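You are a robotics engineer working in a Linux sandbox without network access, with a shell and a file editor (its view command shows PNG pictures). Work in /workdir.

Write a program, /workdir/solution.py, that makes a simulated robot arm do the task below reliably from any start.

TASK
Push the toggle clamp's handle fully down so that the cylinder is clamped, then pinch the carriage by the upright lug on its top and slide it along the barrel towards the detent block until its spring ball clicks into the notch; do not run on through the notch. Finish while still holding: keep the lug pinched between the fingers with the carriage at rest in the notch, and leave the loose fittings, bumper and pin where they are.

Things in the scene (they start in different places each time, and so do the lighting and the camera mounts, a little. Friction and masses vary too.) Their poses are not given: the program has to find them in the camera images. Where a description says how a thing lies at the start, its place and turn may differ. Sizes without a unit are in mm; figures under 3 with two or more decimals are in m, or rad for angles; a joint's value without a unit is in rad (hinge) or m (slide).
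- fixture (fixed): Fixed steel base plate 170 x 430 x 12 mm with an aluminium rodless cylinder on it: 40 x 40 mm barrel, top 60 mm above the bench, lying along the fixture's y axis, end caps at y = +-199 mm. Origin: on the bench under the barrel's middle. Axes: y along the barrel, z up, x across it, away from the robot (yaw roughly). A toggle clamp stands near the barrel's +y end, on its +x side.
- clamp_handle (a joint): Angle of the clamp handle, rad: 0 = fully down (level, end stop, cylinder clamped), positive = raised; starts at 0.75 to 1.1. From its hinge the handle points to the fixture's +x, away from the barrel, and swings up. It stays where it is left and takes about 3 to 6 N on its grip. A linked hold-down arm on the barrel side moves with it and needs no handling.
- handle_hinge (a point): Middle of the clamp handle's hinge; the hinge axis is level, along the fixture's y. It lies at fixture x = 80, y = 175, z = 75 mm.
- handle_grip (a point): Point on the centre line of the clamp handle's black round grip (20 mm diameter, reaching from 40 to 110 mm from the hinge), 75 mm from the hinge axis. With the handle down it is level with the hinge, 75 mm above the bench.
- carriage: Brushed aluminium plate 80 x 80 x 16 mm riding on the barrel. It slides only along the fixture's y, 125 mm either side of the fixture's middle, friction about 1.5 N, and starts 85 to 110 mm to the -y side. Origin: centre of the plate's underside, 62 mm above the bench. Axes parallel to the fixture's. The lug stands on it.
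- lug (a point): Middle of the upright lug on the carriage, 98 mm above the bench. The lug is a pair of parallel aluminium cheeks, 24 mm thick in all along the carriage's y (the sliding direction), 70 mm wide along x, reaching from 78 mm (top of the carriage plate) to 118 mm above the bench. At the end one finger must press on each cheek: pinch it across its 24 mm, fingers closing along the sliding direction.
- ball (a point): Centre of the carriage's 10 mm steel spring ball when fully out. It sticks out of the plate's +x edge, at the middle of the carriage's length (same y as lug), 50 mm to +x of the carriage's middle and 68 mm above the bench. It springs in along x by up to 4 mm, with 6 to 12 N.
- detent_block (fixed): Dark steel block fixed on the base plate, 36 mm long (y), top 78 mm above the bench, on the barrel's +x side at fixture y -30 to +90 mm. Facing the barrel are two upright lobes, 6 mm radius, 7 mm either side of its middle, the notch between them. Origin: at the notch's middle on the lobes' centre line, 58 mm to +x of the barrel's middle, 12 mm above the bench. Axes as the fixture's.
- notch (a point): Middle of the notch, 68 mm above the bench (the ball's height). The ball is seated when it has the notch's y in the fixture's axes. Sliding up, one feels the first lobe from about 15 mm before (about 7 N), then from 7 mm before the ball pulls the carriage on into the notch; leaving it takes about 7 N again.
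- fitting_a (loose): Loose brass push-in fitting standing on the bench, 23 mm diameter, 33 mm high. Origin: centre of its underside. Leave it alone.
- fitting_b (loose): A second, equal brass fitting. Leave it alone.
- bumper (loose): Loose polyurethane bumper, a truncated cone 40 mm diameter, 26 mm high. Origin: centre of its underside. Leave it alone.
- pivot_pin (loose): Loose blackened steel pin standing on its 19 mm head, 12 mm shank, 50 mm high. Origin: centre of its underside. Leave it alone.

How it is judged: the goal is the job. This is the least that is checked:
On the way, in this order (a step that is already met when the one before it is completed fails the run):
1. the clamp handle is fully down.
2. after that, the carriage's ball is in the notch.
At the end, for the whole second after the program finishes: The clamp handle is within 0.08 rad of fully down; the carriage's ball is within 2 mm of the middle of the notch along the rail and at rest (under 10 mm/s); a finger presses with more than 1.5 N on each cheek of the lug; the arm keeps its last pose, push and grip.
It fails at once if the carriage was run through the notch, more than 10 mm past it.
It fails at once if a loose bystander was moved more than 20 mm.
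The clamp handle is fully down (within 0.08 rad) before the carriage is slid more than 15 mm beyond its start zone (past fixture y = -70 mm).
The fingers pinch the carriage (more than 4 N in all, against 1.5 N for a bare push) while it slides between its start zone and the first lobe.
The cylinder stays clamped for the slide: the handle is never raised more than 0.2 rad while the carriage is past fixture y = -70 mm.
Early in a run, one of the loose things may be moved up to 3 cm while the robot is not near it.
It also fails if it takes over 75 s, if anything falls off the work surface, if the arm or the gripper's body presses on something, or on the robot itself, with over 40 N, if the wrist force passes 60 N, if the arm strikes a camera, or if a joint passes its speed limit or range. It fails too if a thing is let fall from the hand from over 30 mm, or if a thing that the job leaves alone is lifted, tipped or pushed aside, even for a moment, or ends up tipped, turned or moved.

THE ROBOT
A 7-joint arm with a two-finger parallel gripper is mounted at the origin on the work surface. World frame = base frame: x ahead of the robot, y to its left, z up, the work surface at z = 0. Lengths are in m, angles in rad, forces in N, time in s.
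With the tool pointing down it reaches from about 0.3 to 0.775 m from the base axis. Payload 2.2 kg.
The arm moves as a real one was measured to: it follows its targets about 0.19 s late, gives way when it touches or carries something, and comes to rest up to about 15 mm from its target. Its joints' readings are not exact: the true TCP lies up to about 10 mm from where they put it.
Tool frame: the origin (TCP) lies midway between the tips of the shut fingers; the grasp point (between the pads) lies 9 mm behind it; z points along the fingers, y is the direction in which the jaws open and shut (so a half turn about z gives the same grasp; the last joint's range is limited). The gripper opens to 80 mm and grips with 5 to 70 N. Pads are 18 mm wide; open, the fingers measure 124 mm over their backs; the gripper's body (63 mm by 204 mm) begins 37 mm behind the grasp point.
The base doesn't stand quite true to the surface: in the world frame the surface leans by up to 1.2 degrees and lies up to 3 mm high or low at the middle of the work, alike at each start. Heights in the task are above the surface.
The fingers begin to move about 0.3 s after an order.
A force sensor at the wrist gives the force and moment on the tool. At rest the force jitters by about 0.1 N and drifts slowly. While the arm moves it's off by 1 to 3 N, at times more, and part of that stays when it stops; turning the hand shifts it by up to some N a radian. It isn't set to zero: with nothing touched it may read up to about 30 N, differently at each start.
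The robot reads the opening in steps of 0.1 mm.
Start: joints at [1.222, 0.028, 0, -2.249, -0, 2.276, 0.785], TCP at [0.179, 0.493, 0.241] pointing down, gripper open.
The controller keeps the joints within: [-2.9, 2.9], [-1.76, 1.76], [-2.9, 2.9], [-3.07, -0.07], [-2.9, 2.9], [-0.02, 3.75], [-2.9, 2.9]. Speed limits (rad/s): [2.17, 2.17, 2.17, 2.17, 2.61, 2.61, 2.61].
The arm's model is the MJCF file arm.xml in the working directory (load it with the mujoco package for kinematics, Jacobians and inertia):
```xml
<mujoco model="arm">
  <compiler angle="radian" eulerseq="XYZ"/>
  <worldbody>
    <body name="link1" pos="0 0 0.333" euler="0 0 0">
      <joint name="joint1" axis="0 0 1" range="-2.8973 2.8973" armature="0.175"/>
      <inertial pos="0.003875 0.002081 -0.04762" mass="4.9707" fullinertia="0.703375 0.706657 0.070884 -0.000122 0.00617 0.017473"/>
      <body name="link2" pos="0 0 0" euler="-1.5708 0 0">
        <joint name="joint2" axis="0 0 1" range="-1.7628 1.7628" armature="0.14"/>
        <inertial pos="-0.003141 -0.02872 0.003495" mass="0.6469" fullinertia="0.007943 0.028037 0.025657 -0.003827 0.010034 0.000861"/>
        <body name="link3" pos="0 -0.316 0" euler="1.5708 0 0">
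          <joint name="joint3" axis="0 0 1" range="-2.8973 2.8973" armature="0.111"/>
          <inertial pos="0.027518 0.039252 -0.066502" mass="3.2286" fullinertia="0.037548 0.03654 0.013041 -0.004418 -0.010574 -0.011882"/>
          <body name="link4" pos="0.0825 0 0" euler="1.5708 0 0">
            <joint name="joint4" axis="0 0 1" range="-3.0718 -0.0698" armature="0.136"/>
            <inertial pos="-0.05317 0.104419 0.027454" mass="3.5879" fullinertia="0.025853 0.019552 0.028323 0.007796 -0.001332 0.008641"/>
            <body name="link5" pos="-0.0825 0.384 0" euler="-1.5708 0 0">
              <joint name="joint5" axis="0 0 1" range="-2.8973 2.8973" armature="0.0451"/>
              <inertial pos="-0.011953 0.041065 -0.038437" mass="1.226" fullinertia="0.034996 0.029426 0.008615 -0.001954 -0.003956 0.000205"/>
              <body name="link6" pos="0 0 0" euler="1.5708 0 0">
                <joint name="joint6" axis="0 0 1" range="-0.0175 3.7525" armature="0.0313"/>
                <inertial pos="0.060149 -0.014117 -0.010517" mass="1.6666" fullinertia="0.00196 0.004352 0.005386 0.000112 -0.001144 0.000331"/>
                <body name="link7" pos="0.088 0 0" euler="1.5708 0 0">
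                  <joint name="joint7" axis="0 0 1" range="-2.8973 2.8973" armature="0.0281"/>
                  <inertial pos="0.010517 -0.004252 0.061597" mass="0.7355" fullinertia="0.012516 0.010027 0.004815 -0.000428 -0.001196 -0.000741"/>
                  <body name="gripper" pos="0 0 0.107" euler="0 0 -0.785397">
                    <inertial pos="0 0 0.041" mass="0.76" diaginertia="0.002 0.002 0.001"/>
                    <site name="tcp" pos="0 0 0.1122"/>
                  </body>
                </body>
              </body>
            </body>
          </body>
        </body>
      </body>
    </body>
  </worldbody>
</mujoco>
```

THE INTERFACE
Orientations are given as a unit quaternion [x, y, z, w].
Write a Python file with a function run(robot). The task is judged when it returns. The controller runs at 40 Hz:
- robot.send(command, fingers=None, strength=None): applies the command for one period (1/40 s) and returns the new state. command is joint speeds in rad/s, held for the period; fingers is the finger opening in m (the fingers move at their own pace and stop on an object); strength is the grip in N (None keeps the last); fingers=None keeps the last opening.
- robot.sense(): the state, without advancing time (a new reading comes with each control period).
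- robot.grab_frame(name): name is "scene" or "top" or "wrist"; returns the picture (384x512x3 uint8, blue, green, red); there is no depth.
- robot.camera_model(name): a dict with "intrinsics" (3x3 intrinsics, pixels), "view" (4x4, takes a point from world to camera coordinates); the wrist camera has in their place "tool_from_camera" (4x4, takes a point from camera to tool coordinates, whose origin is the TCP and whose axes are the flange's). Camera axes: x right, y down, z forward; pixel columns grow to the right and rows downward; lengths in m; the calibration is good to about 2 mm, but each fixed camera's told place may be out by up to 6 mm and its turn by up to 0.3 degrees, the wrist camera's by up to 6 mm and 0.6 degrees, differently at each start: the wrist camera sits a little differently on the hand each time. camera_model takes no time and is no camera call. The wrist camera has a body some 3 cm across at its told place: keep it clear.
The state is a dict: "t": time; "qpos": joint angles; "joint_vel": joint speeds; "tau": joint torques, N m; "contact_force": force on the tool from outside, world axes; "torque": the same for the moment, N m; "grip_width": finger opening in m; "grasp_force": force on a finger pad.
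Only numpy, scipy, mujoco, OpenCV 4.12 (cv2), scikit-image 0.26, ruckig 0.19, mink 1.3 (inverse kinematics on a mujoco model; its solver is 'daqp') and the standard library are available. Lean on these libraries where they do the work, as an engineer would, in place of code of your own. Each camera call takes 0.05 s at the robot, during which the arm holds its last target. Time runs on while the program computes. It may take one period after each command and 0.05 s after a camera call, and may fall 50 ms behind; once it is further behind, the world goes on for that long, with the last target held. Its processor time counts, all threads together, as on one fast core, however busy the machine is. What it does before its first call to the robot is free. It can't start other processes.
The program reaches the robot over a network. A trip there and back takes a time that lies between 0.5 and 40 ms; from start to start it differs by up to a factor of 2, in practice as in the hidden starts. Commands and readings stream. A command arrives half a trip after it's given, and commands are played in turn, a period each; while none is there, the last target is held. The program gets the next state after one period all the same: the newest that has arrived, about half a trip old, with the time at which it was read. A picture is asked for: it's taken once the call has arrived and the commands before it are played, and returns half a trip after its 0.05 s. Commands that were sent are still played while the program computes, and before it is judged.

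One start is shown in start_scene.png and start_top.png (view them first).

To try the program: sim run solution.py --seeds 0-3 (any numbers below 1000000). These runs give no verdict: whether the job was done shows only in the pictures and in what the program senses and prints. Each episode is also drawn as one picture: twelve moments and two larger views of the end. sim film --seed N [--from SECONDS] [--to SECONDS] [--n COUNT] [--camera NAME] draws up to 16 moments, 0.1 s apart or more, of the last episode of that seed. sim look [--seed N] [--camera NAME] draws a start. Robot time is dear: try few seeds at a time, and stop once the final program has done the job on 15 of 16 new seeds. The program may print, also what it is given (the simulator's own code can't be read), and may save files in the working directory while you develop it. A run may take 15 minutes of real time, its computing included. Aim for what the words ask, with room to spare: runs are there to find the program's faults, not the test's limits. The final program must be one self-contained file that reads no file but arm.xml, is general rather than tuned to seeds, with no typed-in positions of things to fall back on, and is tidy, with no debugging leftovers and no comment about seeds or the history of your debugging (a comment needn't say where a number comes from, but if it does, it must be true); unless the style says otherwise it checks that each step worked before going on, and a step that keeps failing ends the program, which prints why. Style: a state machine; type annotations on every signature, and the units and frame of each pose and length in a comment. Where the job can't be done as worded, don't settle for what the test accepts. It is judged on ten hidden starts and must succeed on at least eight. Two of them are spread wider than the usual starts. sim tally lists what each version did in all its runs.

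```bash
cd /workdir; ls -la; sim --help; sim run --help; sim look --help; nproc
```

View /workdir/start_scene.png

View /workdir/start_top.png

```text
total 480
drwxr-xr-x  3 agent agent   4096 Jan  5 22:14 .
drwxr-xr-x 23 root  root    4096 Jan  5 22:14 ..
-rw-r--r--  1 agent agent   2540 Jan  1  1970 arm.xml
drwxr-xr-x  2 agent agent   4096 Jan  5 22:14 pics
-rw-r--r--  1 agent agent 248845 Jan  1  1970 start_scene.png
-rw-r--r--  1 agent agent 223387 Jan  1  1970 start_top.png
usage: sim [-h] {run,look,film,tally} ...

positional arguments:
  {run,look,film,tally}

options:
  -h, --help            show this help message and exit
usage: sim run [-h] [--seeds SEEDS] [--film] program

positional arguments:
  program

options:
  -h, --help     show this help message and exit
  --seeds SEEDS
  --film
usage: sim look [-h] [--seed SEED] [--camera CAMERA]

options:
  -h, --help       show this help message and exit
  --seed SEED
  --camera CAMERA
4
```

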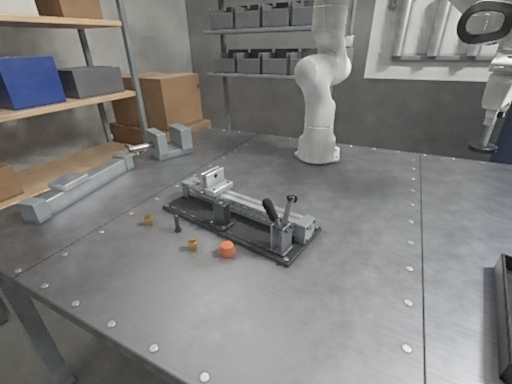

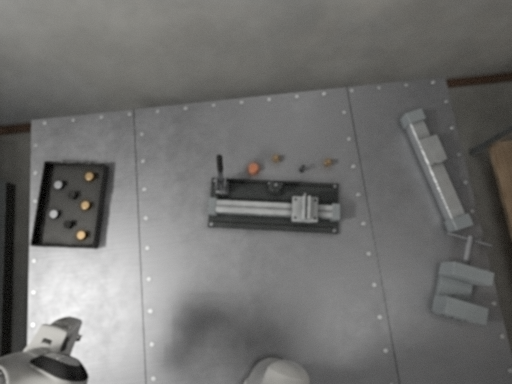

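```bash
cd /workdir; ls pics; for s in 0 1 2 3 4 5; do sim look --seed $s --camera top; done; sim look --seed 0 --camera wrist; sim look --seed 1; ls pics; python -c "
import cv2
a=cv2.imread('start_scene.png')[150:280,130:340];b=cv2.imread('start_top.png')[130:260,170:380]
import numpy as np
cv2.imwrite('z.png',cv2.resize(np.vstack([a,b]),None,fx=5,fy=5,interpolation=cv2.INTER_CUBIC))"
```

View /workdir/z.png

```text
picture: /workdir/pics/look_1.png
picture: /workdir/pics/look_2.png
picture: /workdir/pics/look_3.png
picture: /workdir/pics/look_4.png
picture: /workdir/pics/look_5.png
picture: /workdir/pics/look_6.png
picture: /workdir/pics/look_7.png
picture: /workdir/pics/look_8.png
look_1.png
look_2.png
look_3.png
look_4.png
look_5.png
look_6.png
look_7.png
look_8.png
```

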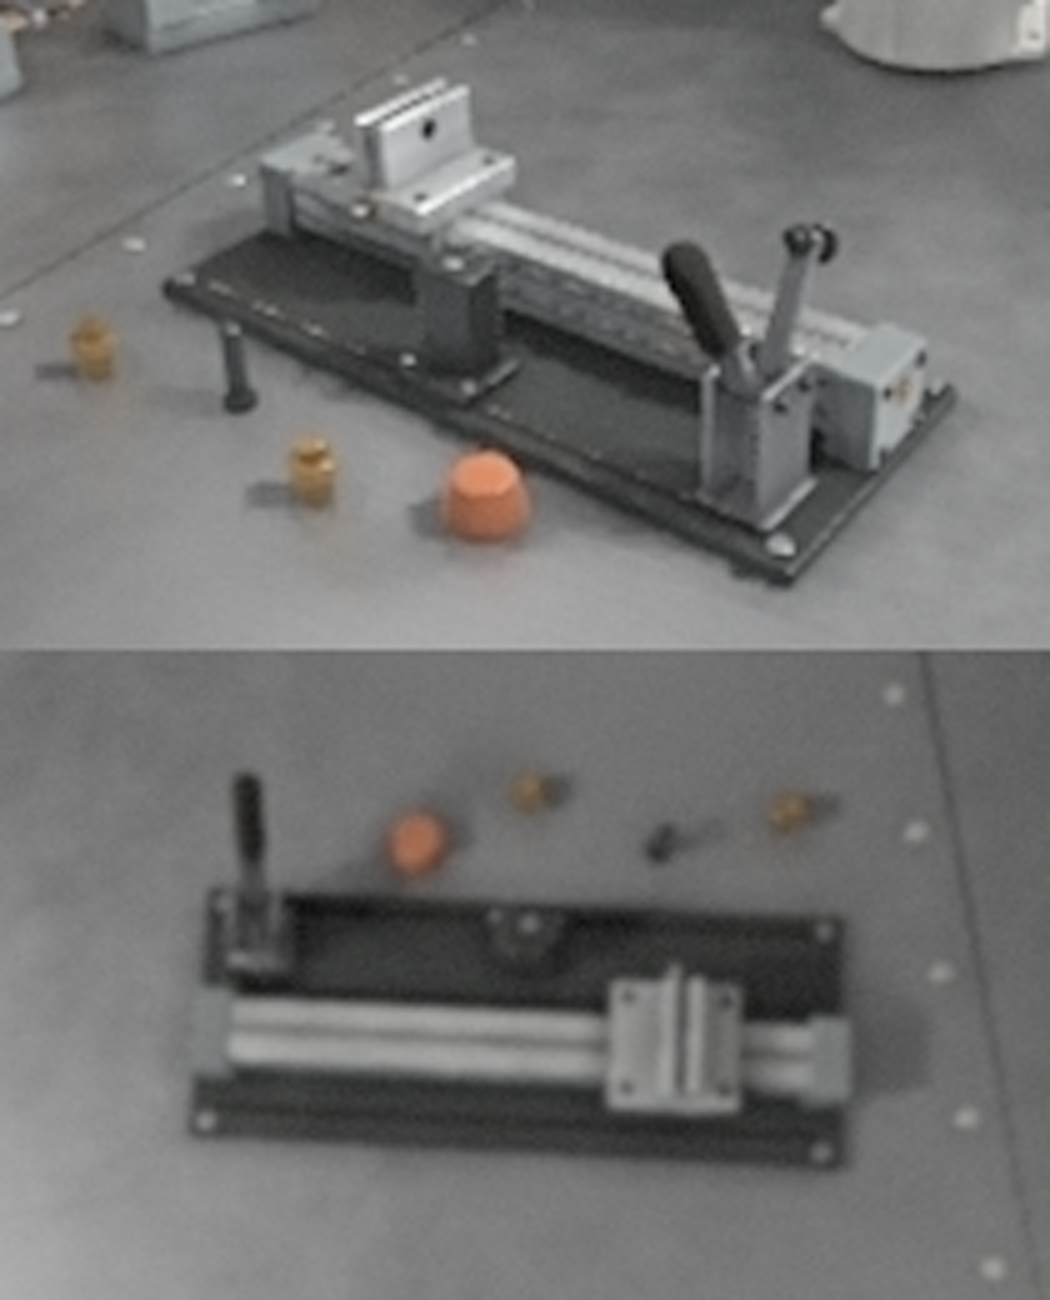

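```bash
cd /workdir; python -c "
import cv2, numpy as np
I=[cv2.imread(f'pics/look_{i}.png') for i in range(1,9)]
print([i.shape for i in I])
I=[cv2.resize(i,(512,384)) for i in I]+[np.zeros((384,512,3),np.uint8)]
cv2.imwrite('z.png',np.vstack([np.hstack(I[i*3:i*3+3]) for i in range(3)]))"
```

View /workdir/z.png

```text
[(384, 512, 3), (384, 512, 3), (384, 512, 3), (384, 512, 3), (384, 512, 3), (384, 512, 3), (384, 512, 3), (384, 512, 3)]
```

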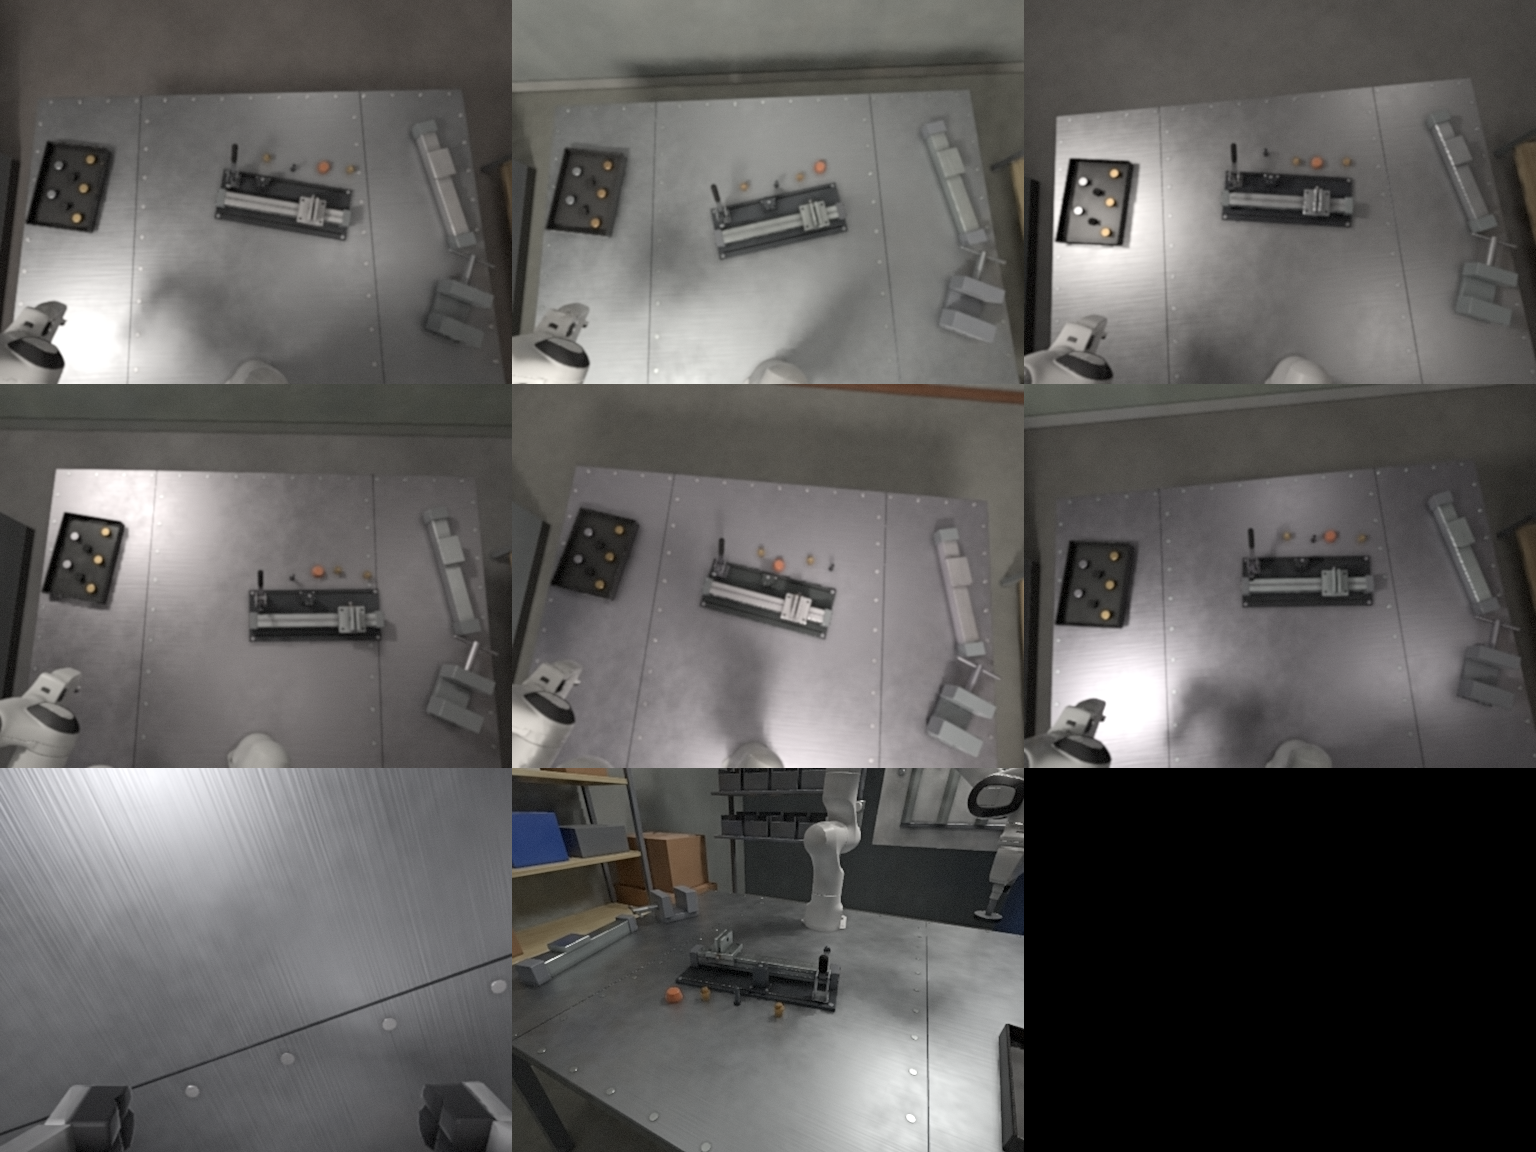

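```bash
cd /workdir; mkdir -p d; cat > p0.py <<'E'
import numpy as np, pickle, time, os
def run(robot):
    np.set_printoptions(precision=4,suppress=True)
    D={}
    for n in ('scene','top','wrist'):
        m=robot.camera_model(n); print(n,m); D[n]=(m,robot.grab_frame(n))
        if 'view' in m: print(np.linalg.inv(m['view']))
    print(robot.sense())
    pickle.dump(D,open('d/p0_%d.pkl'%(D['top'][1].sum()%100000),'wb'))
E
time sim run p0.py --seeds 0-1; ls d
```

```text
seed 0: ran (1.47 s)
  peaks (forces smoothed over 0.04 s; joint_speed as a share of its limit): {'wrist_N': 0.06, 'joint_speed': 0.0}
  printed:
    scene {'intrinsics': array([[283.1441,   0.    , 250.0534],
           [  0.    , 283.1441, 193.0919],
           [  0.    ,   0.    ,   1.    ]]), 'view': array([[-0.4932,  0.8698,  0.016 ,  0.2813],
           [ 0.4366,  0.2634, -0.8602, -0.1554],
           [-0.7524, -0.4172, -0.5096,  1.1827],
           [ 0.    ,  0.    ,  0.    ,  1.    ]])}
    [[-0.4932  0.4366 -0.7524  1.0965]
     [ 0.8698  0.2634 -0.4172  0.2897]
     [ 0.016  -0.8602 -0.5096  0.4646]
     [ 0.      0.      0.      1.    ]]
    top {'intrinsics': array([[375.5592,   0.    , 259.0292],
           [  0.    , 375.5592, 192.2634],
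           [  0.    ,   0.    ,   1.    ]]), 'view': array([[-0.0253, -0.9996, -0.0092, -0.0079],
           [-0.9779,  0.0267, -0.2072,  0.5813],
           [ 0.2074,  0.0037, -0.9783,  1.1295],
           [ 0.    ,  0.    ,  0.    ,  1.    ]])}
    [[-0.0253 -0.9779  0.2074  0.334 ]
     [-0.9996  0.0267  0.0037 -0.0276]
     [-0.0092 -0.2072 -0.9783  1.2253]
     [ 0.      0.      0.      1.    ]]
    wrist {'intrinsics': array([[386.2122,   0.    , 250.0798],
           [  0.    , 386.2122, 197.4835],
           [  0.    ,   0.    ,   1.    ]]), 'tool_from_camera': array([[-0.0003, -0.9491, -0.3149,  0.0672],
           [ 1.    , -0.0004,  0.0004, -0.0052],
           [-0.0005, -0.3149,  0.9491, -0.0934],
           [ 0.    ,  0.    ,  0.    ,  1.    ]])}
    {'t': 0.175, 'qpos': array([ 1.2218,  0.0265,  0.0001, -2.2481,  0.    ,  2.2765,  0.7854]), 'joint_vel': array([-0.0002,  0.0011, -0.0001, -0.0004,  0.0001,  0.0001,  0.0009]), 'tau': array([ -0.1479, -29.1308,  -0.1144,  20.5799,   0.4694,   2.1801,
            -0.0272]), 'contact_force': array([ 2.6456,  5.0591, -8.1828]), 'torque': array([ 0.1317, -0.1634, -0.0553]), 'grasp_force': 0.0, 'grip_width': 0.080446}
seed 1: ran (1.47 s)
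  peaks (forces smoothed over 0.04 s; joint_speed as a share of its limit): {'wrist_N': 0.06, 'joint_speed': 0.0}
  printed:
    scene {'intrinsics': array([[283.1441,   0.    , 250.0534],
           [  0.    , 283.1441, 193.0919],
           [  0.    ,   0.    ,   1.    ]]), 'view': array([[-0.4512,  0.8923,  0.0156,  0.2496],
           [ 0.4241,  0.2297, -0.876 , -0.1546],
           [-0.7853, -0.3886, -0.482 ,  1.1729],
           [ 0.    ,  0.    ,  0.    ,  1.    ]])}
    [[-0.4512  0.4241 -0.7853  1.0992]
     [ 0.8923  0.2297 -0.3886  0.2686]
     [ 0.0156 -0.876  -0.482   0.426 ]
     [ 0.      0.      0.      1.    ]]
    top {'intrinsics': array([[375.5592,   0.    , 259.0292],
           [  0.    , 375.5592, 192.2634],
           [  0.    ,   0.    ,   1.    ]]), 'view': array([[-0.0399, -0.9991, -0.0165,  0.016 ],
           [-0.9758,  0.0425, -0.2146,  0.5772],
           [ 0.2151,  0.0076, -0.9766,  1.1493],
           [ 0.    ,  0.    ,  0.    ,  1.    ]])}
    [[-0.0399 -0.9758  0.2151  0.3166]
     [-0.9991  0.0425  0.0076 -0.0172]
     [-0.0165 -0.2146 -0.9766  1.2465]
     [ 0.      0.      0.      1.    ]]
    wrist {'intrinsics': array([[386.2122,   0.    , 250.0798],
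           [  0.    , 386.2122, 197.4835],
           [  0.    ,   0.    ,   1.    ]]), 'tool_from_camera': array([[-0.0003, -0.9491, -0.3149,  0.0672],
           [ 1.    , -0.0004,  0.0004, -0.0052],
           [-0.0005, -0.3149,  0.9491, -0.0934],
           [ 0.    ,  0.    ,  0.    ,  1.    ]])}
    {'t': 0.1667, 'qpos': array([ 1.2218,  0.0265,  0.0001, -2.2481, -0.    ,  2.2765,  0.7854]), 'joint_vel': array([-0.0007,  0.0005, -0.0013, -0.0011, -0.0008,  0.    ,  0.0002]), 'tau': array([ -0.1447, -29.1332,  -0.1149,  20.5729,   0.4892,   2.177 ,
            -0.0301]), 'contact_force': array([ 0.7008, -4.5826, -2.0969]), 'torque': array([-0.0538,  0.0069, -0.0655]), 'grasp_force': 0.0, 'grip_width': 0.080446}
2 run
p0_20972.pkl
p0_85006.pkl

real	0m1.893s
user	0m0.020s
sys	0m0.010s
```

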